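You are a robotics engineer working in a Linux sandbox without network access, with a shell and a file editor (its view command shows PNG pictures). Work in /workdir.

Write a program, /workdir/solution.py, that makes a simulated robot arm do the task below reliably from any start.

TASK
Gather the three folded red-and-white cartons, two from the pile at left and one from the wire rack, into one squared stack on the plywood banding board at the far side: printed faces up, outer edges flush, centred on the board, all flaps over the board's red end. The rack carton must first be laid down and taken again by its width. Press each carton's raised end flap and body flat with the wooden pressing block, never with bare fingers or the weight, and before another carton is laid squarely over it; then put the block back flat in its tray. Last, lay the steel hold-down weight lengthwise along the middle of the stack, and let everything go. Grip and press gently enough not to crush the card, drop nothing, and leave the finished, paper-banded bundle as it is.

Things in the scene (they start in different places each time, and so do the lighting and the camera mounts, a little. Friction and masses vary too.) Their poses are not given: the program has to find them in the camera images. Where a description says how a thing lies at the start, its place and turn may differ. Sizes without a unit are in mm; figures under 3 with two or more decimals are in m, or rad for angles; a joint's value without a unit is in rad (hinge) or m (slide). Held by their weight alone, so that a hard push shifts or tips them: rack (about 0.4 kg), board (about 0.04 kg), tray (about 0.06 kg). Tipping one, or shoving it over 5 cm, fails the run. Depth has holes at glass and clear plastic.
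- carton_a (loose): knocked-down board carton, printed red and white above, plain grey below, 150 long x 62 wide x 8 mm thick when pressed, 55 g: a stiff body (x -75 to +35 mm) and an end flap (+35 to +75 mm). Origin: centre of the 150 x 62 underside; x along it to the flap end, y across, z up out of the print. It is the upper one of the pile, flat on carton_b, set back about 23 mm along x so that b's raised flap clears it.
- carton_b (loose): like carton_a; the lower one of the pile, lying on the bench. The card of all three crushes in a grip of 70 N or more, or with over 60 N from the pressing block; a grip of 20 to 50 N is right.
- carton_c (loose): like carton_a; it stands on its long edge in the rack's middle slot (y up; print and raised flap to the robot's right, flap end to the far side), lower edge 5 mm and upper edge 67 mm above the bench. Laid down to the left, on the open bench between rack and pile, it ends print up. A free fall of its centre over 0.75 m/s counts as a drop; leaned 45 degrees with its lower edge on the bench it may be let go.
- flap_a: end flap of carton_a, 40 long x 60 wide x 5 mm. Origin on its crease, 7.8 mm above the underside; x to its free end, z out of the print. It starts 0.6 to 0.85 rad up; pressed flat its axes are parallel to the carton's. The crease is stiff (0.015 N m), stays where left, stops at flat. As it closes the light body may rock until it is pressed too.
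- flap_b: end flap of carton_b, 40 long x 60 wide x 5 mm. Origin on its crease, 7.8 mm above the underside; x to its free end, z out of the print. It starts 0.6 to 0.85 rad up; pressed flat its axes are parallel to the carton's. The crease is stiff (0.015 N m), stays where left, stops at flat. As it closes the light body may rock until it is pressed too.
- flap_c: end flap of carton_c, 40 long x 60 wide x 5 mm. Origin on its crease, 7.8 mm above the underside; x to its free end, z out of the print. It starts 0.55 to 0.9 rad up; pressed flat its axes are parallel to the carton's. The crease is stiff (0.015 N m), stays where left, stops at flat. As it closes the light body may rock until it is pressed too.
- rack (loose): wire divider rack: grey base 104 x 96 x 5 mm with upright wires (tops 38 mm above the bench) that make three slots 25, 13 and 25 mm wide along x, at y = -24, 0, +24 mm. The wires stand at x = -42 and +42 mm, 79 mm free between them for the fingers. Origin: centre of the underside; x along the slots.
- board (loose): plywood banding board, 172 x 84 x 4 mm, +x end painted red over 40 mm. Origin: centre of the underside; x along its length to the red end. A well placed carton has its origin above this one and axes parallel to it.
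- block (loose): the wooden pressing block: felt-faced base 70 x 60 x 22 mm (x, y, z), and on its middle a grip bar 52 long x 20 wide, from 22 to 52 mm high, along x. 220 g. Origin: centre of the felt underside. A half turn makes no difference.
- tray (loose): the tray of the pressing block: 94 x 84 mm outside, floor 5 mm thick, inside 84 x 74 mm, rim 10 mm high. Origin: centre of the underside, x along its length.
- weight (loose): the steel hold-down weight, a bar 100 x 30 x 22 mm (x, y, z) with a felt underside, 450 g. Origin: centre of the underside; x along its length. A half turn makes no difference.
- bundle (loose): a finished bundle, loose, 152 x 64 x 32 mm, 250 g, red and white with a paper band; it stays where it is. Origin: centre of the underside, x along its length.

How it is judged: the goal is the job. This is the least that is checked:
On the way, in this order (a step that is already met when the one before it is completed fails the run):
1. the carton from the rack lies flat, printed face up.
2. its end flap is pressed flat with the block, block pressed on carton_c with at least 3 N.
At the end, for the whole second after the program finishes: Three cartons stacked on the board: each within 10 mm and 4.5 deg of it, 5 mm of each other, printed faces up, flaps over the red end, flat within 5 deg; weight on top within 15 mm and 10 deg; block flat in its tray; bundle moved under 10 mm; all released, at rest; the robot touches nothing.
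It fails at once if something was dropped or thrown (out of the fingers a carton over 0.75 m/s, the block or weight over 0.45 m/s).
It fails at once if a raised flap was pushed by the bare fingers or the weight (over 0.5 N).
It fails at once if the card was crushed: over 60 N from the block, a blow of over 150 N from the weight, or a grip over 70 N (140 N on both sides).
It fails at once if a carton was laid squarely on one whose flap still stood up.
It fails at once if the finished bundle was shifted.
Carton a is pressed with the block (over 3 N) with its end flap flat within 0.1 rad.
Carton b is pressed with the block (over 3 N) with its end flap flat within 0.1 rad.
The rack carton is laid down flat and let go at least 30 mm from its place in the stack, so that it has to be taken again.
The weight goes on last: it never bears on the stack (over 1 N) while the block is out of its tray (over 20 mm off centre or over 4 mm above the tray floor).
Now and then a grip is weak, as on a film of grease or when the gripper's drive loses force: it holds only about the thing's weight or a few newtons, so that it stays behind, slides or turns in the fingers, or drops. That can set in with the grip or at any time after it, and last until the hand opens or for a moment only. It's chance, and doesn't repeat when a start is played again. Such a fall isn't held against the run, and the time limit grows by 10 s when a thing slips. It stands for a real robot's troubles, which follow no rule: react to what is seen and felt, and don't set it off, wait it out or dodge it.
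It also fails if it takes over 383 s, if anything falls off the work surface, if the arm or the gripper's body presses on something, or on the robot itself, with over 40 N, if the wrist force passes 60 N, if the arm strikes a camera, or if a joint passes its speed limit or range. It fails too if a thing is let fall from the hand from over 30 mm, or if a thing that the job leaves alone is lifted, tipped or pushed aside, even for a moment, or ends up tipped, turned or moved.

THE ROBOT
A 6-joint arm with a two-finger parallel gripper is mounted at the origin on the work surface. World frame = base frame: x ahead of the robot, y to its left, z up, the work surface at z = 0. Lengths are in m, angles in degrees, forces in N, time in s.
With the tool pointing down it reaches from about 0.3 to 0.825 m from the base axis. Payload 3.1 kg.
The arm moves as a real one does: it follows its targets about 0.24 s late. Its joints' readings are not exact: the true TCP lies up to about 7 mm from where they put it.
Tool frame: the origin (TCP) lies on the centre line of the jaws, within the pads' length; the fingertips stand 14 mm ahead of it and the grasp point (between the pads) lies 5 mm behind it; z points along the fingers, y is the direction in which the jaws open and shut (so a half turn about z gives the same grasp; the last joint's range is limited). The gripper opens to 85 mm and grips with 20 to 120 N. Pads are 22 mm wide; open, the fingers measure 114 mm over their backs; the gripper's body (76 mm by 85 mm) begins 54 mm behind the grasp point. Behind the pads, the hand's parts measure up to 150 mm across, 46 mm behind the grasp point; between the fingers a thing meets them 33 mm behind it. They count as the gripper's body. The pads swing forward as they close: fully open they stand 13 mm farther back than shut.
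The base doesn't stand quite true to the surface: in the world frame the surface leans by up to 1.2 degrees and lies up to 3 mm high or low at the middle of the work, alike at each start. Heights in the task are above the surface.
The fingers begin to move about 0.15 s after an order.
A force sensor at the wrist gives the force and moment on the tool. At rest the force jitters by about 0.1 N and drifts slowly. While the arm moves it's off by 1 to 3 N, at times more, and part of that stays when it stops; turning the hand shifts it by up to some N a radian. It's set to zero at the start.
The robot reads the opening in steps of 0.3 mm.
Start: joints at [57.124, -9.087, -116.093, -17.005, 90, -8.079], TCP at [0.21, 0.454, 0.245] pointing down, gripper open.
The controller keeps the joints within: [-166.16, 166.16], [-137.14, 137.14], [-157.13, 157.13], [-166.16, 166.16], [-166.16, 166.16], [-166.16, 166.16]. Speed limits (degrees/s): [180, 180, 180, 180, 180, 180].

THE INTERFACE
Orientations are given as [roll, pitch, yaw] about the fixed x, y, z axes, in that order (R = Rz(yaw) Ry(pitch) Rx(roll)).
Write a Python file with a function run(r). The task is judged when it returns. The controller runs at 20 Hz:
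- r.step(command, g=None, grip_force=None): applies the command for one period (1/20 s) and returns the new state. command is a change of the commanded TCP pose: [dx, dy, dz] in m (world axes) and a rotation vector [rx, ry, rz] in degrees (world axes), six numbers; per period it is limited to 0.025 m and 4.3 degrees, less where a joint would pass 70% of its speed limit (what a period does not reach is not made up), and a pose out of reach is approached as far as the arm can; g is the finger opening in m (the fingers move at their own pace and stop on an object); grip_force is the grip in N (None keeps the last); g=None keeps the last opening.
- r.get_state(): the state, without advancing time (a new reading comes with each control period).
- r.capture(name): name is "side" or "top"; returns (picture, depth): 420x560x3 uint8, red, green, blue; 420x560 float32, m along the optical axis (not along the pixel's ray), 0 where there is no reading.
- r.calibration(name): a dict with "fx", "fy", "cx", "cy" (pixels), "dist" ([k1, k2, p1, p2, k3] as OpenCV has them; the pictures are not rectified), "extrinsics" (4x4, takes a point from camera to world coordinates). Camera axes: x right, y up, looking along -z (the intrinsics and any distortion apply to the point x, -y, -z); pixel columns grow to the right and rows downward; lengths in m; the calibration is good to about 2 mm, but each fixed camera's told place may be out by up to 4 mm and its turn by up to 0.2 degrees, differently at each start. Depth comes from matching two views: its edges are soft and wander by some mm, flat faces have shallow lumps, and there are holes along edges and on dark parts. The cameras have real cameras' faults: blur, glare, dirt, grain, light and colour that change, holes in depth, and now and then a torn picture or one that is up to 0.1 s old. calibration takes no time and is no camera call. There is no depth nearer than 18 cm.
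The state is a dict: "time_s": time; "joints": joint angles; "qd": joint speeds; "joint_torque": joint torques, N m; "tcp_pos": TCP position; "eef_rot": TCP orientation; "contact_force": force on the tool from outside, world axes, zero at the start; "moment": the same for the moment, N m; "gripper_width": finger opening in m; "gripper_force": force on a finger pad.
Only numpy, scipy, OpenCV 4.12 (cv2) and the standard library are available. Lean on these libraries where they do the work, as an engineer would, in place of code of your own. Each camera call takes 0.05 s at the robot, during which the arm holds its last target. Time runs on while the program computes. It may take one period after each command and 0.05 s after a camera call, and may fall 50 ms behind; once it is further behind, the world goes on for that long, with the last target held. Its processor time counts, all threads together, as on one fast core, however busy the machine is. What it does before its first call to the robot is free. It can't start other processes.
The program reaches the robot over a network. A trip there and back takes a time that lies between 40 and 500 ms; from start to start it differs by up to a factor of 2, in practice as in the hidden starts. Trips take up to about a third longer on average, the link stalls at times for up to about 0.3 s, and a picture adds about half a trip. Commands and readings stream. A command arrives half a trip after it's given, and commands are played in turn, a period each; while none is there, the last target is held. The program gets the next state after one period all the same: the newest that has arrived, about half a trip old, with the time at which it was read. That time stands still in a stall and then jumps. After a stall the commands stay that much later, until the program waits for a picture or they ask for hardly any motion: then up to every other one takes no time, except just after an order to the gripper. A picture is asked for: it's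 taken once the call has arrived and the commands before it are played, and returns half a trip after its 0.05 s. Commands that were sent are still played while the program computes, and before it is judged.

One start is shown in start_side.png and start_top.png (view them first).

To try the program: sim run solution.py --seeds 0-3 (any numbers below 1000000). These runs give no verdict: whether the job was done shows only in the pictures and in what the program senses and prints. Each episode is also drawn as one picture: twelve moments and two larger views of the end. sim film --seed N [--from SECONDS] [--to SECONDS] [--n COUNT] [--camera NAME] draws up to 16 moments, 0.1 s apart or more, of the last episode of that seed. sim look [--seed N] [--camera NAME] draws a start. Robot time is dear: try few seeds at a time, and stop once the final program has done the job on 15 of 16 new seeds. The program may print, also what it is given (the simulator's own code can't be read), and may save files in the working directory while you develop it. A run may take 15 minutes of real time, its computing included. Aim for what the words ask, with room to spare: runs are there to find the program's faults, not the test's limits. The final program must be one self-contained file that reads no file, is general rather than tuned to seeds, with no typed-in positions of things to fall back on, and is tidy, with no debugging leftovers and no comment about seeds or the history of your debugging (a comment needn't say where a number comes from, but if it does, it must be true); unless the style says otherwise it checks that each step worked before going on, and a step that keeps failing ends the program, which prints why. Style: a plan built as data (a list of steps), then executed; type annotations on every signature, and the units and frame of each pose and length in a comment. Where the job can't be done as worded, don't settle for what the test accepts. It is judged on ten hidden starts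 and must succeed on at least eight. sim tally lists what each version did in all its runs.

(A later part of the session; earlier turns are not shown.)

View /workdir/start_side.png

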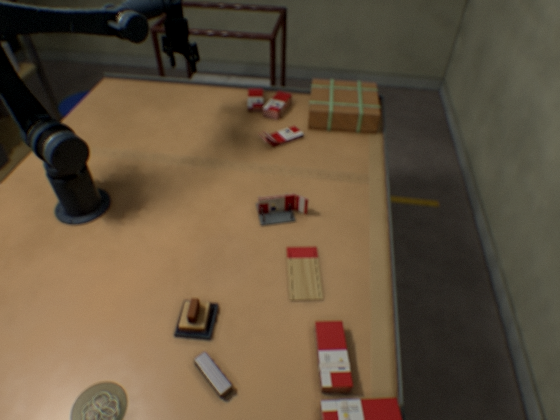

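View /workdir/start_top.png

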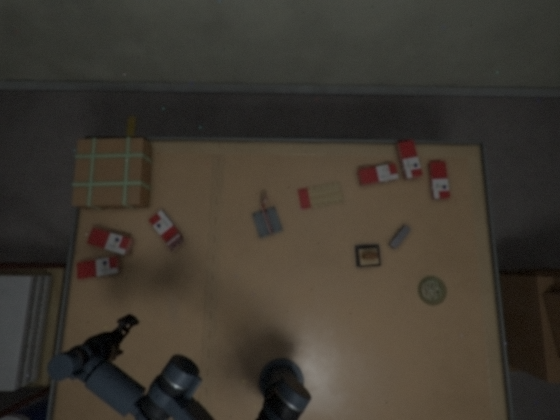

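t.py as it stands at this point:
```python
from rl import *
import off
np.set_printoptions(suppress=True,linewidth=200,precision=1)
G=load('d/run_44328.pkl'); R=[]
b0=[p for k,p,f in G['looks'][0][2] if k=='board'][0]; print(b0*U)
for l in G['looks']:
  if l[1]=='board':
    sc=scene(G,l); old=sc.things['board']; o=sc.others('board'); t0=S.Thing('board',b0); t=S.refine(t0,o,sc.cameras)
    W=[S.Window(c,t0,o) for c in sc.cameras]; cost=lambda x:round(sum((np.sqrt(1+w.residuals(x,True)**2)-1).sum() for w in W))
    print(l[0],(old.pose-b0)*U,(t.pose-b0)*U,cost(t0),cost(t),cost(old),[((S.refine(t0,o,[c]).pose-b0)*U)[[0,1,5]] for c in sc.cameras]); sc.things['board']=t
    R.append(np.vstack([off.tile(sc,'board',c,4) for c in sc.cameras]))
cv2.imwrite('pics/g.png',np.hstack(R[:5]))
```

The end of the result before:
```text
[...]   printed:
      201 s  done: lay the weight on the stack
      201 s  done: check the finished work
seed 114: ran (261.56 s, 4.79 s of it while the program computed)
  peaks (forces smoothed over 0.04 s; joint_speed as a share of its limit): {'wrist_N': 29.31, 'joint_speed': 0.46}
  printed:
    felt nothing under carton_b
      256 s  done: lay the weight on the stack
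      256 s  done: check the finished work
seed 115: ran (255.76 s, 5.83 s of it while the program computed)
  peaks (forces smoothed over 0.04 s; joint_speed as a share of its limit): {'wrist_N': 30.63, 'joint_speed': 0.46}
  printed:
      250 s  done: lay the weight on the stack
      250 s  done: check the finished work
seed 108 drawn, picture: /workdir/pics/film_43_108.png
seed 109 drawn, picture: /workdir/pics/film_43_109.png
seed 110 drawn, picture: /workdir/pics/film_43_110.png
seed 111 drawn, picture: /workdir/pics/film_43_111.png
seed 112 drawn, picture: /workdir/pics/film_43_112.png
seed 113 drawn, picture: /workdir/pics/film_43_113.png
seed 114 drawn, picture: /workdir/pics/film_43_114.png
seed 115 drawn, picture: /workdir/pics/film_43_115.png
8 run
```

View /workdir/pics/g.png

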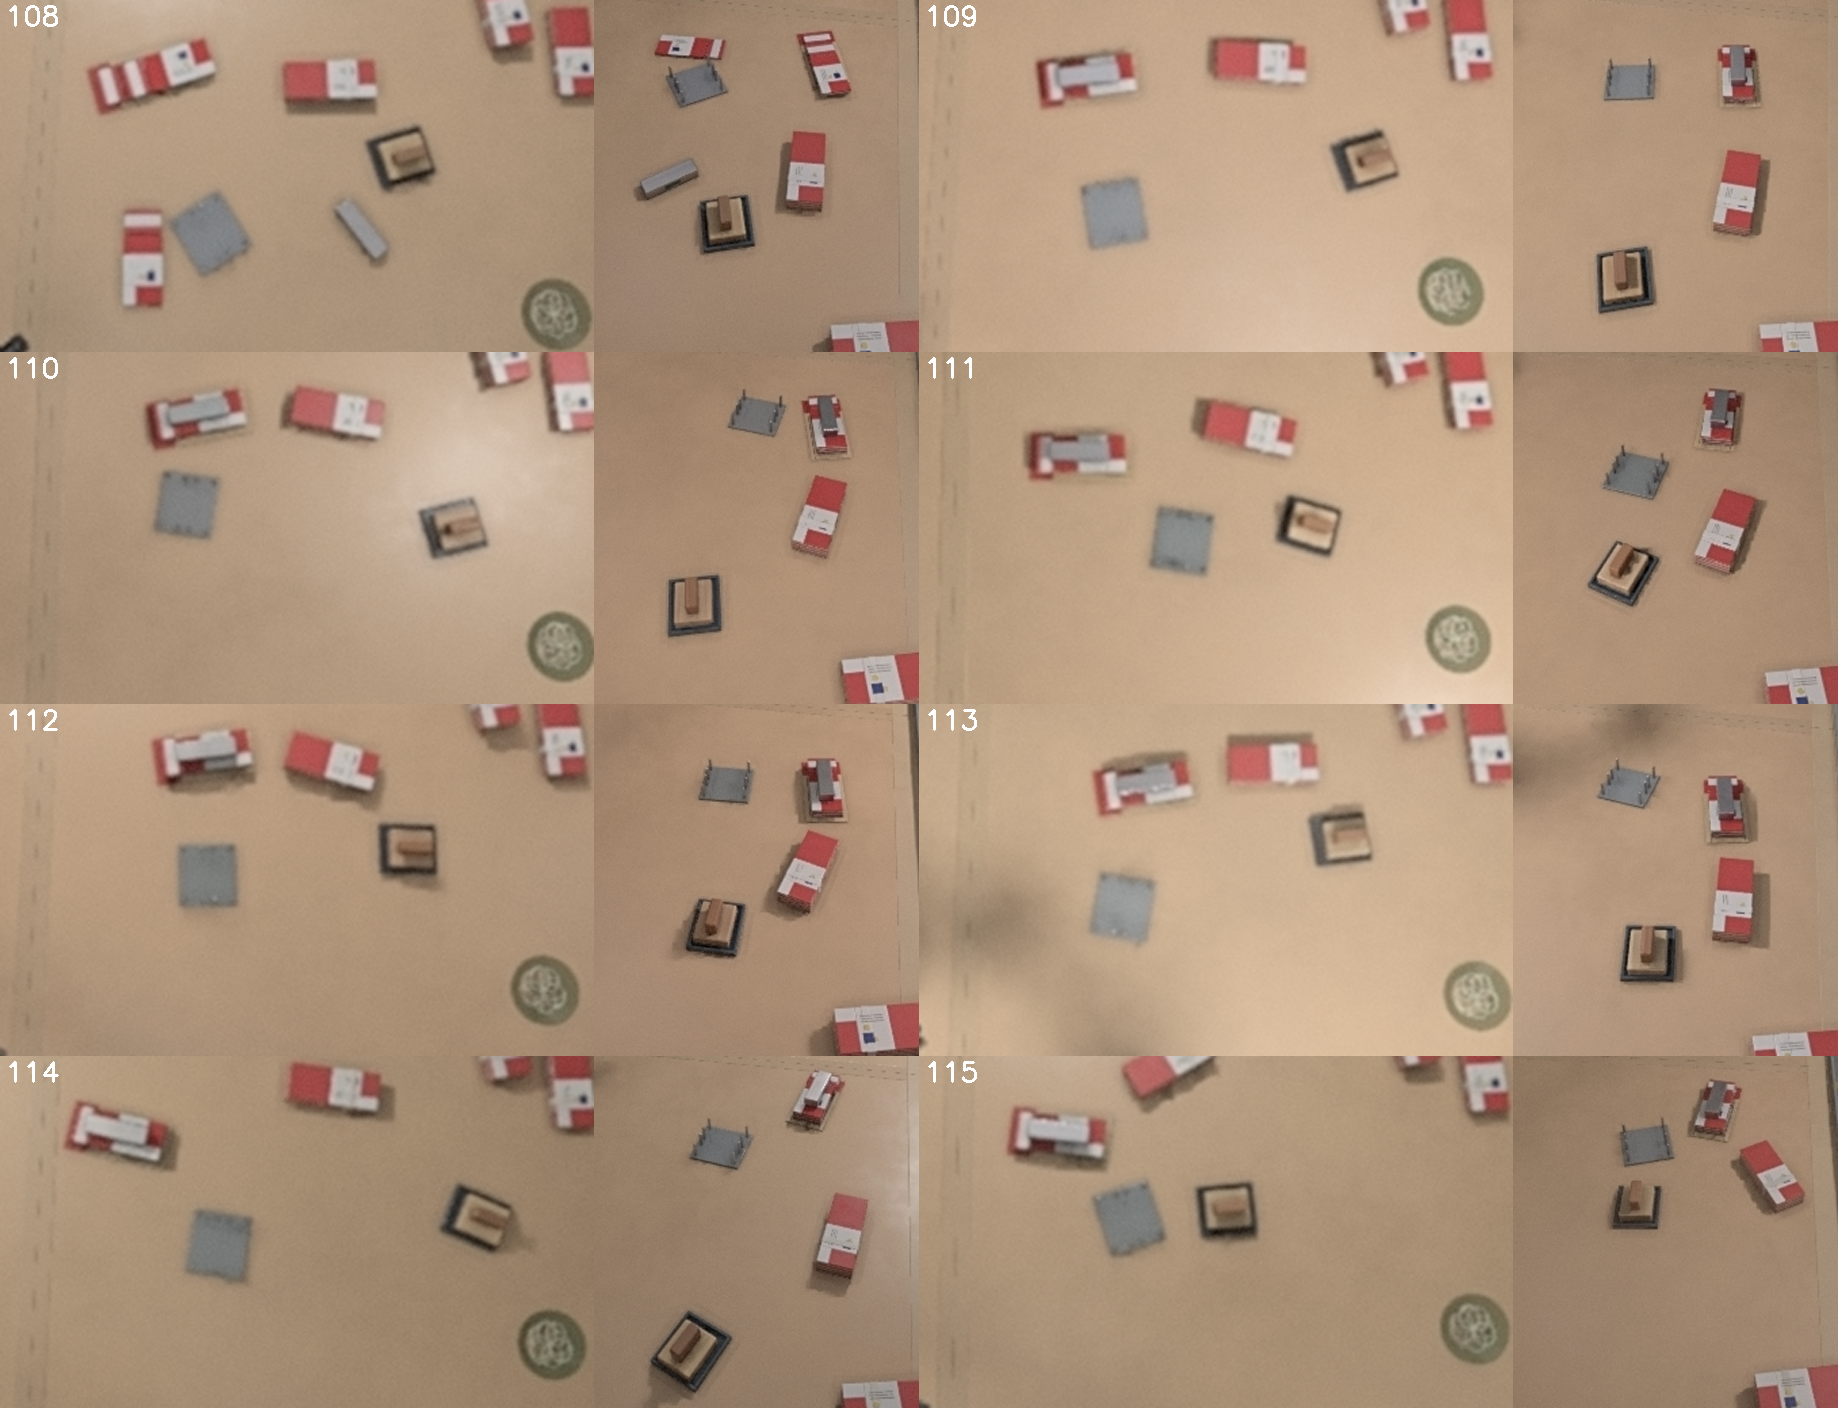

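```bash
cd /workdir; sed -n 1,20p f2.txt | cut -c1-120; sim run dbg.py --seeds 108 > o4.txt 2>&1; grep -v -E "done:|tray" o4.txt | cut -c1-130; cat > t.py <<'E'
import pickle,glob,numpy as np
np.set_printoptions(suppress=True,linewidth=200,precision=0)
G=pickle.load(open(glob.glob('d/run_*.pkl')[0],'rb'))
for p,s,o,h in G['log']:
    if abs(s['qd']).max()>100: print(round(s['time_s'],1),p*([1e3]*3+[57.3]*3),s['joints'],s['qd'])
E
python3 t.py
```

```text
seed 108: ran (317.07 s, 8.12 s of it while the program computed)
  peaks (forces smoothed over 0.04 s; joint_speed as a share of its limit): {'wrist_N': 46.4, 'joint_speed': 0.68}
  printed:
       35 s  done: feel the height of the bench
       54 s  done: lay the rack carton down
      100 s  done: put the pile's upper carton on the board
      182 s  done: press the three cartons flat
      182 s  done: put the block back in its tray
      203 s  done: square the bottom carton on the board
      247 s  done: stack the pile's lower carton
      257 s  mishap: bad grip on carton_c: 44 mm, 18 N
      270 s  mishap: bad grip on carton_c: 34 mm, 38 N
      283 s  mishap: bad grip on carton_c: 34 mm, 37 N
      296 s  mishap: bad grip on carton_c: 40 mm, 35 N
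      309 s  mishap: bad grip on carton_c: 43 mm, 38 N
    stopped: could not stack the rack carton: bad grip on carton_c: 43 mm, 38 N
seed 109: ran (220.17 s, 4.81 s of it while the program computed)
  peaks (forces smoothed over 0.04 s; joint_speed as a share of its limit): {'wrist_N': 24.05, 'joint_speed': 0.51}
  printed:
       32 s  done: feel the height of the bench
seed 108: ran (296.17 s, 8.07 s of it while the program computed)
  peaks (forces smoothed over 0.04 s; joint_speed as a share of its limit): {'wrist_N': 45.98, 'joint_speed': 0.68}
  printed:
      bias [0. 0.] plane [-13.   -9.   11.1]
      18 feel 6.8s dz=-6.8 None
      bias [0. 0.] plane [-13.   -9.   11.3]
      26 feel 3.7s dz=-4.4 None
      bias [0. 0.] plane [-12.8  -9.3  11.2]
      34 feel 4.4s dz=-3.4 None
      bias [0. 0.] plane [-14.  -10.5  12.1]
      49 feel 5.5s dz=-0.1 carton_c
      53 carton_c [402.6 116.1   0.    0.    0.   12.8] d=[ 12.6 -23.9   3. ] flap 0.59 mis 0.9
      53 carton_a [502.3 283.4   8.    0.    0.  -52.2] d=[-0.1 -0.1 -0.1] flap 0.82 mis 1.3
      53 board [693.9 110.2   0.    0.    0.  104.7] d=[0. 0. 0.] flap 0.00 mis 0.3
      74 feel 5.1s dz=-0.1 carton_a
      78 carton_a [713.1  70.2   4.    0.    0.  105.8] d=[ 19.1 -40.    1.1] flap 0.89 mis 1.1
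      78 board [694.8 108.2   0.    0.    0.  103.9] d=[ 0.9 -2.  -0.9] flap 0.00 mis 0.9
      96 feel 5.7s dz=-0.5 carton_a
      100 carton_a [701.2 111.6   4.    0.    0.  107. ] d=[6.4 3.4 3.2] flap 0.89 mis 1.1
      bias [-5.6 -1.4] plane [-14.  -10.5  12.1]
      100 board [697.4 110.    0.    0.    0.  107.1] d=[2.6 1.8 3.2] flap 0.00 mis 1.0
      100 block [ 578.  -328.     5.     0.     0.   -70.4] d=[-0.1  0.1  0. ] flap 0.00 mis 1.0
      100 carton_b [517.  264.7   0.    0.    0.  -53.9] d=[ 0.5  0.9 -2.9] flap 0.67 mis 1.4
      100 carton_c [402.6 116.1   0.    0.    0.   12.8] d=[ 0. -0.  0.] flap 0.59 mis 0.9
      122 feel 6.2s dz=-0.5 block
      129 feel 3.5s dz=-0.1 block
      139 feel 7.1s dz=-0.5 block
      146 feel 3.4s dz=-0.1 block
      158 feel 8.3s dz=-0.4 block
      165 feel 3.9s dz=-0.2 block
      176 feel 6.3s dz=-0.6 block
      182 block [ 574.6 -328.9    5.     0.     0.   -72. ] d=[-0.2 -1.8  0.4] flap 0.00 mis 0.8
      182 carton_a [701.4 111.6   4.    0.    0.  107.2] d=[ 0.2 -0.   0.2] flap 0.04 mis 0.5
      182 carton_b [517.3 264.7   0.    0.    0.  -54.1] d=[ 0.3  0.1 -0.2] flap 0.07 mis 0.8
      182 carton_c [403.4 116.1   0.    0.    0.   12.7] d=[ 0.8  0.  -0.1] flap 0.04 mis 0.9
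      182 board [697.3 109.1   0.    0.    0.  107.1] d=[-0.1 -0.9 -0. ] flap 0.00 mis 0.7
      199 feel 5.5s dz=-0.3 carton_a
      203 carton_a [698.4 109.    4.    0.    0.  107.9] d=[ 1.1 -0.1  0.8] flap 0.03 mis 0.8
      bias [-6.  -1.6] plane [-14.  -10.5  12.1]
      203 board [699.2 109.8   0.    0.    0.  108.6] d=[2.  0.7 1.5] flap 0.00 mis 1.3
      203 carton_b [517.4 264.7   0.    0.    0.  -54. ] d=[0. 0. 0.] flap 0.07 mis 0.9
      221 feel 4.8s dz=2.2 carton_b
      226 carton_b [697.3 110.5  12.    0.    0.  106.6] d=[-1.1  1.5 -1.3] flap -0.56 mis 1.0
      bias [-5.5 -2.3] plane [-14.  -10.5  12.1]
      226 carton_c [403.4 116.1   0.    0.    0.   12.7] d=[ 0.  -0.1 -0. ] flap 0.04 mis 0.6
      235 s  mishap: bad grip on carton_c: 49 mm, 31 N
      239 carton_c [401.2 118.1   0.    0.    0.   14.3] d=[-2.2  2.   1.6] flap 0.03 mis 0.8
      239 carton_b [697.3 110.5  12.    0.    0.  106.6] d=[0.1 0.  0. ] flap -0.55 mis 1.1
      248 s  mishap: bad grip on carton_c: 32 mm, 19 N
      251 carton_c [404.8  98.7   0.    0.    0.    1.9] d=[  3.6 -19.4 -12.4] flap 0.02 mis 0.8
      251 carton_b [697.3 110.5  12.    0.    0.  106.6] d=[-0. -0.  0.] flap -0.56 mis 1.2
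      261 s  mishap: bad grip on carton_c: 36 mm, 37 N
      264 carton_c [403.6 100.3   0.    0.    0.    2.2] d=[-1.2  1.6  0.3] flap 0.03 mis 0.8
      264 carton_b [697.3 110.5  12.    0.    0.  106.7] d=[-0.   0.   0.1] flap -0.55 mis 1.1
      274 s  mishap: bad grip on carton_c: 27 mm, 22 N
      277 carton_c [403.   79.2   0.    0.    0.   -7.1] d=[ -0.6 -21.1  -9.3] flap 0.03 mis 0.9
      277 carton_b [697.3 110.5  12.    0.    0.  106.7] d=[-0.1 -0.   0. ] flap -0.55 mis 1.1
      287 s  mishap: bad grip on carton_c: 42 mm, 35 N
      290 carton_c [402.3  79.4   0.    0.    0.   -5.5] d=[-0.8  0.2  1.5] flap 0.03 mis 0.6
      290 carton_b [697.2 110.5  12.    0.    0.  106.7] d=[-0.1  0.  -0. ] flap -0.56 mis 1.0
    stopped: could not stack the rack carton: bad grip on carton_c: 42 mm, 35 N
    peakF [22, 18, 29, 6, 9, 10, 9, 10, 11, 11, 13, 12, 8, 9, 11] grip 43
    d/run_43741.pkl
seed 108 drawn, picture: /workdir/pics/film_44_108.png
1 run
42.3 [446.  16. 101. -50.   0.  35.] [  -0.    1. -145.  -68.   72.  -40.] [  28.   45.  -22. -103.  -59.   15.]
42.4 [443.  23. 101. -50.   0.  34.] [   1.    2. -145.  -71.   71.  -39.] [  29.   49.  -21. -105.  -60.   14.]
42.4 [440.  31. 101. -50.   0.  32.] [   2.    5. -146.  -76.   68.  -39.] [  29.   57.  -17. -108.  -61.   12.]
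42.5 [436.  40. 101. -50.   0.  31.] [   3.    8. -147.  -81.   65.  -38.] [  28.   63.  -13. -108.  -61.   10.]
42.5 [432.  50. 101. -50.   0.  29.] [   5.   11. -147.  -87.   62.  -38.] [  27.   67.   -8. -105.  -59.    8.]
43.3 [380. 138.  99. -50.   0.  10.] [  18.   20. -148.  -92.   42.  -21.] [ 23. -48.   4. 103. -11.  66.]
43.3 [380. 138.  97. -50.   0.  10.] [  19.   18. -147.  -86.   42.  -17.] [ 23. -49.   8. 110.  -9.  70.]
43.4 [380. 138.  94. -50.   0.  10.] [  20.   15. -147.  -81.   41.  -14.] [ 23. -48.  11. 115.  -7.  73.]
43.4 [380. 138.  90. -50.   0.  10.] [  20.   14. -147.  -78.   41.  -12.] [ 23. -48.  13. 117.  -6.  74.]
43.4 [380. 138.  86. -50.   0.  10.] [  20.   14. -147.  -78.   41.  -12.] [ 23. -48.  13. 117.  -6.  74.]
43.5 [380. 138.  81. -50.   0.  10.] [  21.   12. -146.  -73.   41.   -8.] [ 23. -45.  16. 120.  -4.  76.]
43.5 [380. 138.  76. -50.   0.  10.] [  22.   10. -145.  -67.   41.   -5.] [ 23. -42.  20. 122.  -2.  78.]
43.6 [380. 138.  70. -50.   0.  10.] [  26.    5. -142.  -50.   41.    7.] [ 21. -27.  28. 114.   5.  76.]
43.7 [380. 138.  65. -50.   0.  10.] [  26.    4. -141.  -46.   41.    9.] [ 20. -24.  29. 107.   6.  73.]
43.7 [380. 138.  60. -50.   0.  10.] [  26.    4. -141.  -46.   41.    9.] [ 20. -24.  29. 107.   6.  73.]
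```

```bash
cd /workdir && wc -l solution.py && sed -n 1,640p solution.py
```

```bash
cd /workdir && sed -n 640,1300p solution.py
```

```bash
cd /workdir && cat mk.py ed.py fin.py; sim tally
```

```text
1280 solution.py
"""Stack three folded cartons on the banding board, pressed flat, and weigh them down.

Units: every length is in m, angle in rad, force in N and time in s, unless a comment says otherwise.
Frames:
  world  the robot's base frame.
  bench  the world frame tilted and lifted so that the work surface is z = 0.
  own    the frame of one thing, as the task describes it.
Every pose is [x, y, z, roll, pitch, yaw] in the bench frame, R = Rz(yaw) Ry(pitch) Rx(roll).
The hand's pose is that of the shut fingertips; roll = pitch = 0 points it straight down.
"""
from __future__ import annotations

from dataclasses import dataclass, replace
from functools import partial
from typing import Any, Callable, Iterable, Sequence

import cv2
import numpy as np
from scipy import ndimage
from scipy.optimize import least_squares
from scipy.spatial.transform import Rotation

Array = np.ndarray
X, Y, Z, ROLL, PITCH, YAW = range(6)
PERIOD = 0.05  # s


class Failure(Exception):
    """The job cannot go on."""


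class Mishap(Exception):
    """An attempt went wrong, but another one may be made after a fresh look."""


# ---------------------------------------------------------------- geometry

def pose_of(x: float = 0.0, y: float = 0.0, z: float = 0.0,
            roll: float = 0.0, pitch: float = 0.0, yaw: float = 0.0) -> Array:
    return np.array([x, y, z, roll, pitch, yaw], float)


def matrix(pose: Array) -> Array:
    """The 4x4 transform of a pose."""
    out = np.eye(4)
    out[:3, :3] = Rotation.from_euler("xyz", pose[3:]).as_matrix()
    out[:3, 3] = pose[:3]
    return out


def apply(transform: Array, points: Array) -> Array:
    return points @ transform[:3, :3].T + transform[:3, 3]


def shifted(pose: Array, x: float = 0.0, y: float = 0.0, z: float = 0.0) -> Array:
    """The pose moved along its own axes (m)."""
    return np.r_[apply(matrix(pose), np.array([x, y, z])), pose[3:]]


def at_height(pose: Array, z: float) -> Array:
    """The pose moved vertically to z (m, bench frame)."""
    return np.r_[pose[:2], z, pose[3:]]


def wrap(angle: Any, period: float = 2 * np.pi) -> Any:
    return (angle + period / 2) % period - period / 2


def heading(yaw: float) -> Array:
    return np.array([np.cos(yaw), np.sin(yaw)])


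def lay_out(local: Array, xy: Array, yaw: float) -> Array:
    """Points local (n, 2), turned by yaw and put at each of xy (m, 2): (m, n, 2), m, bench frame."""
    return xy[:, None] + local @ np.array([heading(yaw), heading(yaw + np.pi / 2)])


def lattice(xs: Array, ys: Array) -> Array:
    return np.stack(np.meshgrid(xs, ys, indexing="ij"), -1).reshape(-1, 2)


def plane_frame(plane: Array) -> Array:
    """Transform from the frame of the plane z = plane . (x, y, 1) to the frame it is given in."""
    return matrix(pose_of(z=plane[2], roll=np.arctan(plane[1]), pitch=-np.arctan(plane[0])))


def arc(start: Array, end: Array, share: Array) -> Array:
    """Points (..., n, 2) from start to end (..., 2), even in distance and bearing from the base."""
    ends = [np.log(p[..., :1] + 1j * p[..., 1:2]) for p in (start, end)]
    points = np.exp(ends[0] + (ends[1] - ends[0]) * share)
    return np.stack([points.real, points.imag], -1)


# ---------------------------------------------------------------- the things

Box = tuple[float, float, float, float, float]  # m, own frame: x and y of centre, length, width, top
Patch = tuple[float, float, float, float]       # m, own frame: x from, x to, y from, y to

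CARTON_WIDTH, CARTON_THICK = 0.062, 0.008  # m
CREASE_X, CREASE_Z, FLAP_LENGTH = 0.035, 0.0078, 0.040  # m, carton's own frame
PILE_SETBACK = 0.023  # m, of carton_a from carton_b along their x
RACK_FLOOR, RACK_TOP, TRAY_FLOOR = 0.005, 0.038, 0.005  # m above the bench
FLAP_RAISED = 0.72  # rad, first guess at the angle of a flap that has not been pressed
LEVEL = 0.04  # rad, a thing seen tilted less than this lies flat
FLAP_FLAT = 0.12  # rad, a pressed flap seen higher than this is pressed again; the finer check is by touch


@dataclass(frozen=True)
class Shape:
    """Boxes, given with the height of their undersides (m, own frame), and the print on the first."""
    boxes: tuple[tuple[Box, float], ...]
    red: tuple[Patch, ...] = ()
    blue: tuple[Patch, ...] = ()


# m, own frames; the flap's origin is on its crease
CARTON = Shape((((-0.020, 0, 0.110, CARTON_WIDTH, CARTON_THICK), 0),),
               red=((-0.075, -0.0462, -0.031, 0.0105), (0.005, 0.035, -0.031, 0.031)),
               blue=((-0.0355, -0.0235, -0.018, -0.006),))
FLAP = Shape((((0.020, 0, FLAP_LENGTH, 0.060, 0.0), -0.005),),
             red=((0.0, 0.0127, -0.030, 0.030), (0.0327, 0.040, -0.030, 0.030)))
SHAPES = {  # m, own frames
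    "carton_a": CARTON, "carton_b": CARTON, "carton_c": CARTON,
    "board": Shape((((0, 0, 0.172, 0.084, 0.004), 0),), red=((0.046, 0.086, -0.042, 0.042),)),
    "rack": Shape((((0, 0, 0.104, 0.096, RACK_FLOOR), 0),)),
    "tray": Shape((((0, 0, 0.094, 0.084, 0.009), 0),)),
    "block": Shape((((0, 0, 0.070, 0.060, 0.022), 0), ((0, 0, 0.052, 0.020, 0.052), 0.022))),
    "weight": Shape((((0, 0, 0.100, 0.030, 0.022), 0),)),
}


@dataclass(frozen=True)
class Thing:
    name: str
    pose: Array  # of its origin, bench frame
    flap: float = 0.0  # rad above flat; cartons only

    @property
    def is_carton(self) -> bool:
        return SHAPES[self.name] is CARTON

    @property
    def tilt(self) -> float:
        """Angle between its z and the bench's (rad)."""
        return float(np.arccos(np.clip(matrix(self.pose)[2, 2], -1, 1)))

    @property
    def top(self) -> float:
        """Height (m, bench frame) of its first box, were it to lie flat."""
        return float(self.pose[Z] + SHAPES[self.name].boxes[0][0][4])

    def parts(self) -> list[tuple[Shape, Array]]:
        """Its rigid parts, each with the transform from the part's frame to the bench frame."""
        frame = matrix(self.pose)
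        parts = [(SHAPES[self.name], frame)]
        if self.is_carton:
            parts.append((FLAP, frame @ matrix(pose_of(CREASE_X, 0, CREASE_Z, pitch=-self.flap))))
        return parts


@dataclass(frozen=True)
class Face:
    corners: Array  # (4, 3), m, bench frame, anticlockwise seen from outside
    layer: int  # boxes of a higher layer hide those of a lower one
    ink: str = ""  # "" on the side of a box, else the colour of a patch printed on one


BOX_SIDES = ((1, 5, 7, 3), (0, 2, 6, 4), (0, 4, 5, 1), (2, 3, 7, 6), (0, 1, 3, 2), (4, 6, 7, 5))


def faces_of(thing: Thing) -> list[Face]:
    faces = []
    for shape, frame in thing.parts():
        for layer, ((x, y, length, width, top), bottom) in enumerate(shape.boxes):
            corners = apply(frame, np.array([[x + i * length, y + j * width, z] for i in (-0.5, 0.5)
                                             for j in (-0.5, 0.5) for z in (bottom, top)]))
            faces += [Face(corners[list(side)], layer) for side in BOX_SIDES]
        top = shape.boxes[0][0][4]
        for ink, patches in (("red" if shape is not FLAP else "flap red", shape.red), ("blue", shape.blue)):
            for x0, x1, y0, y1 in patches:
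                corners = np.array([[x0, y0, top], [x1, y0, top], [x1, y1, top], [x0, y1, top]])
                faces.append(Face(apply(frame, corners), 0, ink))
    return faces


def normal_of(face: Face) -> Array:
    (ax, ay, az), (bx, by, bz) = face.corners[1] - face.corners[0], face.corners[3] - face.corners[0]
    normal = np.array([ay * bz - az * by, az * bx - ax * bz, ax * by - ay * bx])
    return normal / np.linalg.norm(normal)


def from_above(things: Iterable[Thing], xy: Array) -> tuple[Array, Array]:
    """Height (m, bench frame) of the modelled things at points xy (..., 2), and whether it is red there."""
    height, red = np.zeros(xy.shape[:-1]), np.zeros(xy.shape[:-1])
    for face in (face for thing in things for face in faces_of(thing)):
        if normal_of(face)[2] > 0.1:
            origin, edges = face.corners[0], face.corners[[1, 3]] - face.corners[0]
            share = (xy - origin[:2]) @ np.linalg.inv(edges[:, :2])
            z = origin[2] + share @ edges[:, 2]
            on_top = (np.abs(share - 0.5).max(-1) <= 0.5) & (z > height - 1e-6)
            height[on_top], red[on_top] = z[on_top], "red" in face.ink
    return height, red


def footing(thing: Thing, extent: float = 0.3) -> Array:
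    """Points (n, 2) (m, bench frame) under the thing, up to extent times its size from its middle."""
    x, _, length, width, _ = SHAPES[thing.name].boxes[0][0]
    spread = np.linspace(-extent, extent, 5)
    return lay_out(lattice(x + spread * length, spread * width), thing.pose[None, :2], thing.pose[YAW])[0]


def support_under(thing: Thing, others: Iterable[Thing]) -> float:
    """Height (m, bench frame) at which the thing would lie flat on the others."""
    heights = [float(np.median(from_above([other], footing(thing))[0])) for other in others
               if other.name != "tray"]
    trays = [other for other in others if other.name == "tray"]
    if np.median(from_above(trays, footing(thing))[0]) > 0:
        heights.append(TRAY_FLOOR)
    return max(heights, default=0.0)


def pile_at(pose: Array) -> list[Thing]:
    """The pile; pose (bench frame) is on the bench under the upper carton's origin."""
    return [Thing("carton_b", shifted(pose, x=PILE_SETBACK), FLAP_RAISED),
            Thing("carton_a", shifted(pose, z=CARTON_THICK), FLAP_RAISED)]


def rack_at(pose: Array) -> list[Thing]:
    """The rack at pose (bench frame) with the carton's body standing in its middle."""
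    pose = np.r_[pose[:YAW], wrap(pose[YAW], np.pi)]  # the flap end is on the far side
    standing = shifted(pose, 0.020, CARTON_THICK / 2, RACK_FLOOR + CARTON_WIDTH / 2)
    return [Thing("rack", pose), Thing("carton_c", standing + pose_of(roll=np.pi / 2), FLAP_RAISED)]


def tray_at(pose: Array) -> list[Thing]:
    """The tray at pose (bench frame) with the block in it."""
    return [Thing("tray", pose), Thing("block", shifted(pose, z=TRAY_FLOOR))]


def alone_at(name: str, flap: float, pose: Array) -> list[Thing]:
    """A single thing at pose (bench frame)."""
    return [Thing(name, pose, flap)]


Group = Callable[[Array], list[Thing]]  # things that lie together, from the pose of the group
GROUPS_AT_START: dict[str, Group] = {
    "pile": pile_at, "rack": rack_at, "tray": tray_at,
    "weight": partial(alone_at, "weight", 0.0), "board": partial(alone_at, "board", 0.0)}


# ---------------------------------------------------------------- seeing

CELL = 0.004  # m, of the maps
MAP_X, MAP_Y = np.arange(0.16, 0.92, CELL), np.arange(-0.76, 0.76, CELL)  # m, bench frame
MAP_XY = lattice(MAP_X, MAP_Y).reshape(len(MAP_X), len(MAP_Y), 2)
REACH = (0.30, 0.82)  # m from the base axis
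BLUR = {"top": 1.7, "side": 1.2}  # pixels, standard deviation
COLOUR_NOISE, HEIGHT_NOISE = 0.025, 0.003  # share of the bench's brightness; m


def cells(xy: Array) -> tuple[Array, Array]:
    """Map indices of points xy (..., 2) (m, bench frame)."""
    return tuple(np.clip(((xy[..., i] - axis[0]) / CELL + 0.5).astype(int), 0, len(axis) - 1)
                 for i, axis in enumerate((MAP_X, MAP_Y)))


def widened(heights: Array, radius: float) -> Array:
    """A height map with everything on it grown by radius (m)."""
    size = 2 * int(round(radius / CELL)) + 1
    return cv2.dilate(heights.astype(np.float32), cv2.getStructuringElement(cv2.MORPH_ELLIPSE, (size, size)))


class Camera:
    """A fixed camera and its latest picture."""

    def __init__(self, robot: Any, name: str) -> None:
        told = robot.calibration(name)
        self.robot, self.name = robot, name
        self.lens = np.array([[told["fx"], 0, told["cx"]], [0, told["fy"], told["cy"]], [0, 0, 1]])
        self.distortion = np.array(told["dist"], float)
        # From OpenCV's camera axes to the world frame; to the bench frame after Scene.survey.
        self.frame = np.array(told["extrinsics"], float) @ np.diag([1, -1, -1, 1])
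        self.colour = self.depth = self.rays = np.empty(0)

    def expose(self, count: int) -> None:
        """Average count pictures; depth is NaN where most of them have no reading."""
        pictures, depths = map(np.array, zip(*(self.robot.capture(self.name) for _ in range(count))))
        self.colour = pictures.mean(0, dtype=np.float32)
        seen = (depths > 0).sum(0)
        self.depth = np.where(2 * seen >= count, depths.sum(0) / np.maximum(seen, 1), np.nan)
        if not self.rays.size:
            rows, columns = self.depth.shape
            pixels = lattice(np.arange(float(rows)), np.arange(float(columns)))[:, None, ::-1].copy()
            flat = cv2.undistortPoints(pixels, self.lens, self.distortion).reshape(rows, columns, 2)
            self.rays = np.dstack([flat, np.ones((rows, columns))])

    def cloud(self) -> Array:
        """The point (m, in the frame that self.frame leads to) seen by each pixel."""
        return apply(self.frame, self.rays * self.depth[..., None])

    def project(self, points: Array) -> Array:
        """Pixels (..., 2) (column, row) of points (..., 3) (m, bench frame)."""
        local = apply(np.linalg.inv(self.frame), points.reshape(-1, 3))
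        pixels, _ = cv2.projectPoints(local, np.zeros(3), np.zeros(3), self.lens, self.distortion)
        return pixels.reshape(points.shape[:-1] + (2,))

    def bench_plane(self) -> Array:
        """The work surface as z = plane . (x, y, 1) (m, world frame), as this camera sees it."""
        points = self.cloud()[::2, ::2].reshape(-1, 3)
        points = points[np.all(np.abs(points - [0.55, 0, 0]) < [0.25, 0.5, 0.03], axis=1)]
        design, keep = np.c_[points[:, :2], np.ones(len(points))], np.ones(len(points), bool)
        for _ in range(8):
            plane = np.linalg.lstsq(design[keep], points[keep, 2], rcond=None)[0]
            error = points[:, 2] - design @ plane
            keep = np.abs(error) < 2.5 * error[keep].std()
        return plane

    def maps(self) -> tuple[Array, Array]:
        """Height (m, bench frame) and redness (0 to 1) on the map's cells; the arm is left out."""
        points = self.cloud()
        keep = np.all(np.abs(points - [MAP_X.mean(), 0, 0.05]) < [np.ptp(MAP_X) / 2, MAP_Y[-1], 0.07], axis=2)
        points, colour = points[keep], self.colour[keep] + 5
        redness = np.log(colour[:, 0] / colour[:, 1])
        redness = np.clip((redness - np.median(redness) - 0.08) / 0.2, 0, 1)
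        layers = np.full((2,) + MAP_XY.shape[:2], np.nan)
        order = np.argsort(points[:, 2])
        layers[(slice(None),) + cells(points[order])] = points[order, 2], redness[order]
        nearest = ndimage.distance_transform_edt(np.isnan(layers[0]), return_distances=False, return_indices=True)
        height, redness = (ndimage.gaussian_filter(layer[tuple(nearest)], 0.6) for layer in layers)
        return height, redness


@dataclass(frozen=True)
class Drawing:
    """One thing as a camera should see it, over n pixels."""
    opacity: Array  # (n,)
< truncated lines 338-376 >
...nward = along[..., ::-1] * [1, -1] / np.linalg.norm(along, axis=2, keepdims=True)
        lines = np.dstack([inward, -(inward * quads).sum(2)]).astype(np.float32)
        inside = lines @ self.pixels  # (face, edge, pixel), pixels from the edge
        soft = np.tanh(inside * np.float32(0.85 / BLUR[self.camera.name]))
        cover = np.maximum(soft[:, 0] + soft[:, 2], 0) * np.maximum(soft[:, 1] + soft[:, 3], 0) / 4
        inside = np.maximum(inside, 1e-3)
        z = corners[..., 2:].astype(np.float32)
        heights = (z[:, 0] + (z[:, 1] - z[:, 0]) * inside[:, 3] / (inside[:, 1] + inside[:, 3])
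                   + (z[:, 3] - z[:, 0]) * inside[:, 0] / (inside[:, 0] + inside[:, 2]))
        solid = np.array([not faces[i].ink for i in shown])
        layers = np.array([faces[i].layer for i in shown])
        cover[layers == 0] *= 1 - np.minimum(cover[solid & (layers == 1)].sum(0), 1)
        cover /= np.maximum(cover[solid].sum(0), 1)
        labels = list(dict.fromkeys(face.ink or i for i, face in enumerate(faces)))
        regions = np.zeros((len(labels), cover.shape[1]), np.float32)
        for i, share in zip(shown, cover):
            regions[labels.index(faces[i].ink or i)] += share
        return Drawing(cover[solid].sum(0), (cover * heights)[solid].sum(0), regions)

    def compare(self, thing: Thing) -> tuple[Array, Array, Array]:
        """Per pixel: error of colour (n, 3), error of height (m) and the share that shows the thing.

        The colour of each region is whatever fits best, so the light does not matter."""
        own = self.draw(thing)
        regions, height, clear, shown = [], 0.0, 1.0, own.opacity
        for drawing in reversed(self.under + [own] + self.over):
            if drawing is own:
                shown = shown * clear
            regions.append(drawing.regions * clear)
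            height = height + drawing.height * clear
            clear = clear * (1 - drawing.opacity)
        basis = np.vstack(regions + [self.shading]).astype(float)
        basis = basis[np.abs(basis).max(1) > 0.01]
        colours = np.linalg.solve(basis @ basis.T + 0.3 * np.eye(len(basis)), basis @ self.colour)
        return self.colour - basis.T @ colours, np.where(self.has_depth, self.height - height, 0), shown

    def residuals(self, thing: Thing, level: bool) -> Array:
        """Errors in units of their noise; with level, a height error common to all pixels is forgiven."""
        colour, height, _ = self.compare(thing)
        if level:
            height = height - self.has_depth * np.clip(height, -0.004, 0.004).mean()
        return np.r_[colour.ravel() / COLOUR_NOISE, height / HEIGHT_NOISE]


def refine(thing: Thing, others: Sequence[Thing], cameras: Sequence[Camera], free: bool = False) -> Thing:
    """Fit x, y, yaw and the flap to the pictures; with free also z, roll and pitch."""
    axes = [X, Y, YAW] + [Z, ROLL, PITCH] * free + [6] * thing.is_carton
    scale = np.array([0.001, 0.001, 0.001, 0.03, 0.02, 0.02, 0.05])[axes]  # m or rad per unit
    for _ in range(3):
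        start = np.r_[thing.pose, thing.flap]
        windows = [window for camera in cameras if (window := Window(camera, thing, others)).usable]
        if not windows:
            break

        def varied(change: Array) -> Thing:
            values = start.copy()
            values[axes] += change * scale
            return Thing(thing.name, values[:6], float(values[6]))

        def residuals(change: Array) -> Array:
            return np.concatenate([window.residuals(varied(change), not free) for window in windows] + [0.1 * change])

        def jacobian(change: Array) -> Array:
            base = residuals(change)
            return np.array([(residuals(change + step) - base) / 0.1 for step in 0.1 * np.eye(len(axes))]).T

        change = least_squares(residuals, np.zeros(len(axes)), jacobian, loss="soft_l1", x_scale=3.0,
                               ftol=3e-4, max_nfev=10).x
        thing = varied(change)
        if np.abs(change).max() < 4:
            break
    return thing


def misfit(thing: Thing, others: Sequence[Thing], cameras: Sequence[Camera]) -> float:
    """Typical height error (m) over what is visible of the thing, after smoothing out the noise."""
    errors = []
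    for camera in cameras:
        window = Window(camera, thing, others)
        if window.usable:
            _, height, shown = window.compare(thing)
            used = (shown > 0.7) & window.has_depth
            if used.sum() >= 20:
                design = window.shading[:, used].T
                errors.append(np.sqrt(np.mean((design @ np.linalg.lstsq(design, height[used], rcond=None)[0]) ** 2)))
    return float(np.mean(errors)) if errors else np.inf


def search(group: Group, height: Array, redness: Array, ground: Array, slack: float) -> list[tuple[float, Array]]:
    """The likeliest few (cost, pose) for a group of things that stands on ground, or up to slack (m) above it.

    height and ground are height maps (m, bench frame)."""
    things = group(pose_of())
    xs, ys = np.arange(-0.12, 0.12, 0.002), np.arange(-0.08, 0.08, 0.002)  # m, the group's frame
    local = lattice(xs, ys)
    sharp, red = (layer.reshape(len(xs), len(ys)) for layer in from_above(things, local))
    model, red = (ndimage.gaussian_filter(layer, 1.8).ravel() for layer in (sharp, red))
    body = sharp > 0
    draw = partial(np.random.default_rng(0).choice, replace=False)
    inner = np.r_[draw(np.flatnonzero(ndimage.binary_erosion(body, iterations=2)), 90),
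                  draw(np.flatnonzero(model > 0.7 * model.max()), 40)]
    grown = partial(ndimage.binary_dilation, body)
    ring = draw(np.flatnonzero(grown(iterations=6) ^ grown(iterations=3)), 50)
    rise = (height - ground).astype(np.float32)
    rise_inside, rise_outside = model[inner].astype(np.float32), min(sharp[body].min(), 0.012)
    tolerance = 0.003 + 0.25 * rise_inside + 0.3 * ndimage.morphological_gradient(sharp, 5).ravel()[inner]
    printed = any(SHAPES[thing.name].red for thing in things)
    radius = np.linalg.norm(MAP_XY, axis=2)
    plausible = ((ndimage.uniform_filter(rise, 5) > 0.0022) & (rise < model.max() + slack + 0.01)
                 & (radius > REACH[0]) & (radius < REACH[1]) & (np.indices(rise.shape).sum(0) % 2 == 0))
    spots = MAP_XY[plausible]
    if not len(spots):
        return []

    def costs(xy: Array, yaw: float) -> Array:
        on, around = cells(lay_out(local[inner], xy, yaw)), cells(lay_out(local[ring], xy, yaw))
        error = rise[on] - rise_inside
        error -= np.clip(error, 0, slack)
        cost = np.minimum((error / tolerance) ** 2, 1).mean(1)
        cost += 0.5 * np.clip(rise[around] / rise_outside, 0, 1).mean(1)
        return cost + np.abs(redness[on] - red[inner]).mean(1) * (1.0 if printed else 0.3)

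    coarse = np.radians(np.arange(-180, 180, 20))
    spots = spots[np.argsort(np.min([costs(spots, yaw) for yaw in coarse], axis=0))[:150]]
    fine = np.radians(np.arange(-180, 180, 4))
    table = np.array([costs(spots, yaw) for yaw in fine])
    found: list[tuple[float, Array]] = []
    for spot in np.argsort(table.min(0)):
        if len(found) < 3 and all(np.linalg.norm(spots[spot] - pose[:2]) > 0.02 for _, pose in found):
            found.append((float(table[:, spot].min()), pose_of(*spots[spot], yaw=fine[table[:, spot].argmin()])))
    return found


class Scene:
    """What is known of the things on the bench."""
    MAX_MISFIT = 0.003  # m
    MAX_COST = 0.75

    def __init__(self, robot: Any) -> None:
        self.cameras = [Camera(robot, "top"), Camera(robot, "side")]
        self.things: dict[str, Thing] = {}
        self.fresh: set[str] = set()  # located in the latest pictures
        self.lost: set[str] = set()  # gripped, and not known to have been put down
        self.stale = False  # something has been touched since the latest pictures
        self.height = self.redness = self.clutter = np.zeros(MAP_XY.shape[:2])

    def others(self, *names: str) -> list[Thing]:
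        return [thing for thing in self.things.values() if thing.name not in names]

    def survey(self) -> Array:
        """Find the bench and everything on it; returns the bench's plane (m, world frame)."""
        for camera in self.cameras:
            camera.expose(4)
        planes = [camera.bench_plane() for camera in self.cameras]
        plane = np.mean(planes, axis=0)
        for camera, own in zip(self.cameras, planes):
            eye = apply(np.linalg.inv(plane_frame(plane)), camera.frame[:3, 3])
            camera.frame = np.linalg.inv(plane_frame(own)) @ camera.frame
            camera.frame[:2, 3] = eye[:2]
        self.height, self.redness = self.cameras[0].maps()
        for name, group in GROUPS_AT_START.items():
            found = search(group, self.height, self.redness, from_above(self.others(), MAP_XY)[0], 0.0)
            if not found or found[0][0] > self.MAX_COST:
                raise Failure(f"the {name} is nowhere to be seen")
            self.things.update({thing.name: thing for thing in group(found[0][1])})
        self.register(("carton_a", "board", "block", "weight", "rack"))
        for name in ("carton_c", "rack", "tray", "block", "weight", "board", "carton_b", "carton_a"):
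            self.things[name] = refine(self.things[name], self.others(name), self.cameras)
        self.fresh = set(self.things)
        modelled = widened(from_above(self.others(), MAP_XY)[0], 0.016) > 0
        self.clutter = np.where(modelled | (self.height < 0.008), 0, self.height)
        return plane

    def register(self, names: Sequence[str]) -> None:
        """Move each camera half of the way to where both see the named things alike."""
        seen = np.array([[refine(self.things[name], self.others(name), [camera]).pose[:2] for name in names]
                         for camera in self.cameras])
        middle = seen.mean(0)
        lever = (middle - middle.mean(0))[:, ::-1] * [-1, 1]
        x, y, turn = least_squares(lambda v: (v[:2] + v[2] * lever - (seen[1] - seen[0]) / 2).ravel() / 0.0005,
                                   np.zeros(3), loss="soft_l1").x
        pivot = matrix(pose_of(*middle.mean(0)))
        for camera, sign in zip(self.cameras, (1, -1)):
            camera.frame = pivot @ matrix(sign * pose_of(x, y, yaw=turn)) @ np.linalg.inv(pivot) @ camera.frame
        for name, xy in zip(names, middle):
            self.things[name] = replace(self.things[name], pose=np.r_[xy, self.things[name].pose[2:]])

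    def look(self) -> None:
        for camera in self.cameras:
            camera.expose(2)
        self.height, self.redness = self.cameras[0].maps()
        self.fresh, self.stale = set(), False

    def disturb(self, name: str) -> None:
        """Note that a thing is about to be gripped."""
        self.lost.add(name)
        self.stale = True

    def expect(self, thing: Thing) -> None:
        """Note where a thing has been put."""
        self.things[thing.name] = thing
        self.lost.discard(thing.name)

    def locate(self, name: str) -> Thing:
        """The thing in the latest pictures: where it is expected, or else wherever it has got to."""
        if name not in self.fresh:
            ways = (self.find, self.confirm) if name in self.lost else (self.confirm, self.find)
            if name in ("board", "tray"):  # never gripped, mostly covered: it can only have been nudged
                ways = (self.confirm, lambda last_seen: last_seen)
            thing = ways[0](self.things[name]) or ways[1](self.things[name])
            if thing is None:
                raise Mishap(f"{name} is not to be seen lying right side up")
            self.expect(thing)
            self.fresh.add(name)
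        return self.things[name]

    def confirm(self, guess: Thing, free: bool = False) -> Thing | None:
        """The guess fitted to the pictures, or None if they do not bear it out."""
        others = self.others(guess.name)
        thing = refine(guess, others, self.cameras, free)
        tall = np.ptp([face.corners[:, 2] for face in faces_of(replace(thing, flap=0.0))])
        return thing if misfit(thing, others, self.cameras) < self.MAX_MISFIT + 0.09 * tall else None

    def find(self, thing: Thing) -> Thing | None:
        """Search the whole bench for a thing that lies right side up, perhaps leaning on others."""
        others = self.others(thing.name)
        ground = np.maximum(from_above(others, MAP_XY)[0], widened(self.clutter, CELL))
        group = partial(alone_at, thing.name, thing.flap)
        for cost, pose in search(group, self.height, self.redness, ground, slack=0.035):  # m
            if cost > self.MAX_COST:
                break
            guess = replace(thing, pose=pose)
            under = footing(guess)
            lift = self.height[cells(under)] - from_above([guess], under)[0]
            local = lay_out(under - pose[:2], np.zeros((1, 2)), -pose[YAW])[0]
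            slope_x, slope_y, z = least_squares(lambda v: (local @ v[:2] + v[2] - lift) / HEIGHT_NOISE,
                                                [0, 0, np.median(lift)], loss="cauchy").x
            leaning = pose + pose_of(z=z, roll=np.arctan(slope_y), pitch=-np.arctan(slope_x))
            if found := self.confirm(replace(thing, pose=leaning), free=True):
                flat = pose_of(*found.pose[:2], support_under(found, others), yaw=found.pose[YAW])
                even = np.abs(ground[cells(footing(found, 0.45))] - flat[Z]).max() < 0.001
                if found.tilt < (0.15 if even else LEVEL) and abs(found.pose[Z] - flat[Z]) < 0.003:
                    return self.confirm(replace(found, pose=flat)) or found
                return found
        return None

    def obstacles(self, *ignored: str) -> Array:
        """Height map (m, bench frame) of all but the ignored things, the rack's wires included."""
        heights = np.maximum(self.clutter, from_above(self.others(*ignored), MAP_XY)[0])
        rack = self.things["rack"].pose
        wires = lattice(np.r_[-46:-37:2, 38:47:2], np.r_[-44:45:2]) / 1000  # m, own frame
        under = cells(lay_out(wires, rack[None, :2], rack[YAW]))
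        heights[under] = np.maximum(heights[under], RACK_TOP)
        return heights


# ---------------------------------------------------------------- the arm

START_JOINTS = np.radians([57.124, -9.087, -116.093, -17.005, 90, -8.079])
JOINT_AXES = np.array([[0, 0, 1], [0, 1, 0], [0, -1, 0], [0, 1, 0], [0, 0, 1], [0, -1, 0]], float)
LINKS = np.array([[0, 0.0704, 0.2342], [0, 0, 0.338], [0, 0, 0.3564], [0, 0, 0.2076],
                  [0, -0.2186, 0], [0, 0, 0]])  # m, from each joint to the next, in the frame it turns
FLANGE = np.array([[0, -1, 0], [0, 0, -1], [1, 0, 0]], float)  # tool axes in the last joint's frame
HAND_TO_TOOL = matrix(pose_of(z=0.014, roll=np.pi))
SHORTFALL = 0.0035  # m by which the cameras see the hand nearer the base than the corrected joints put it
WRIST_LIMIT = np.radians(156)  # of the last joint, with a margin
```

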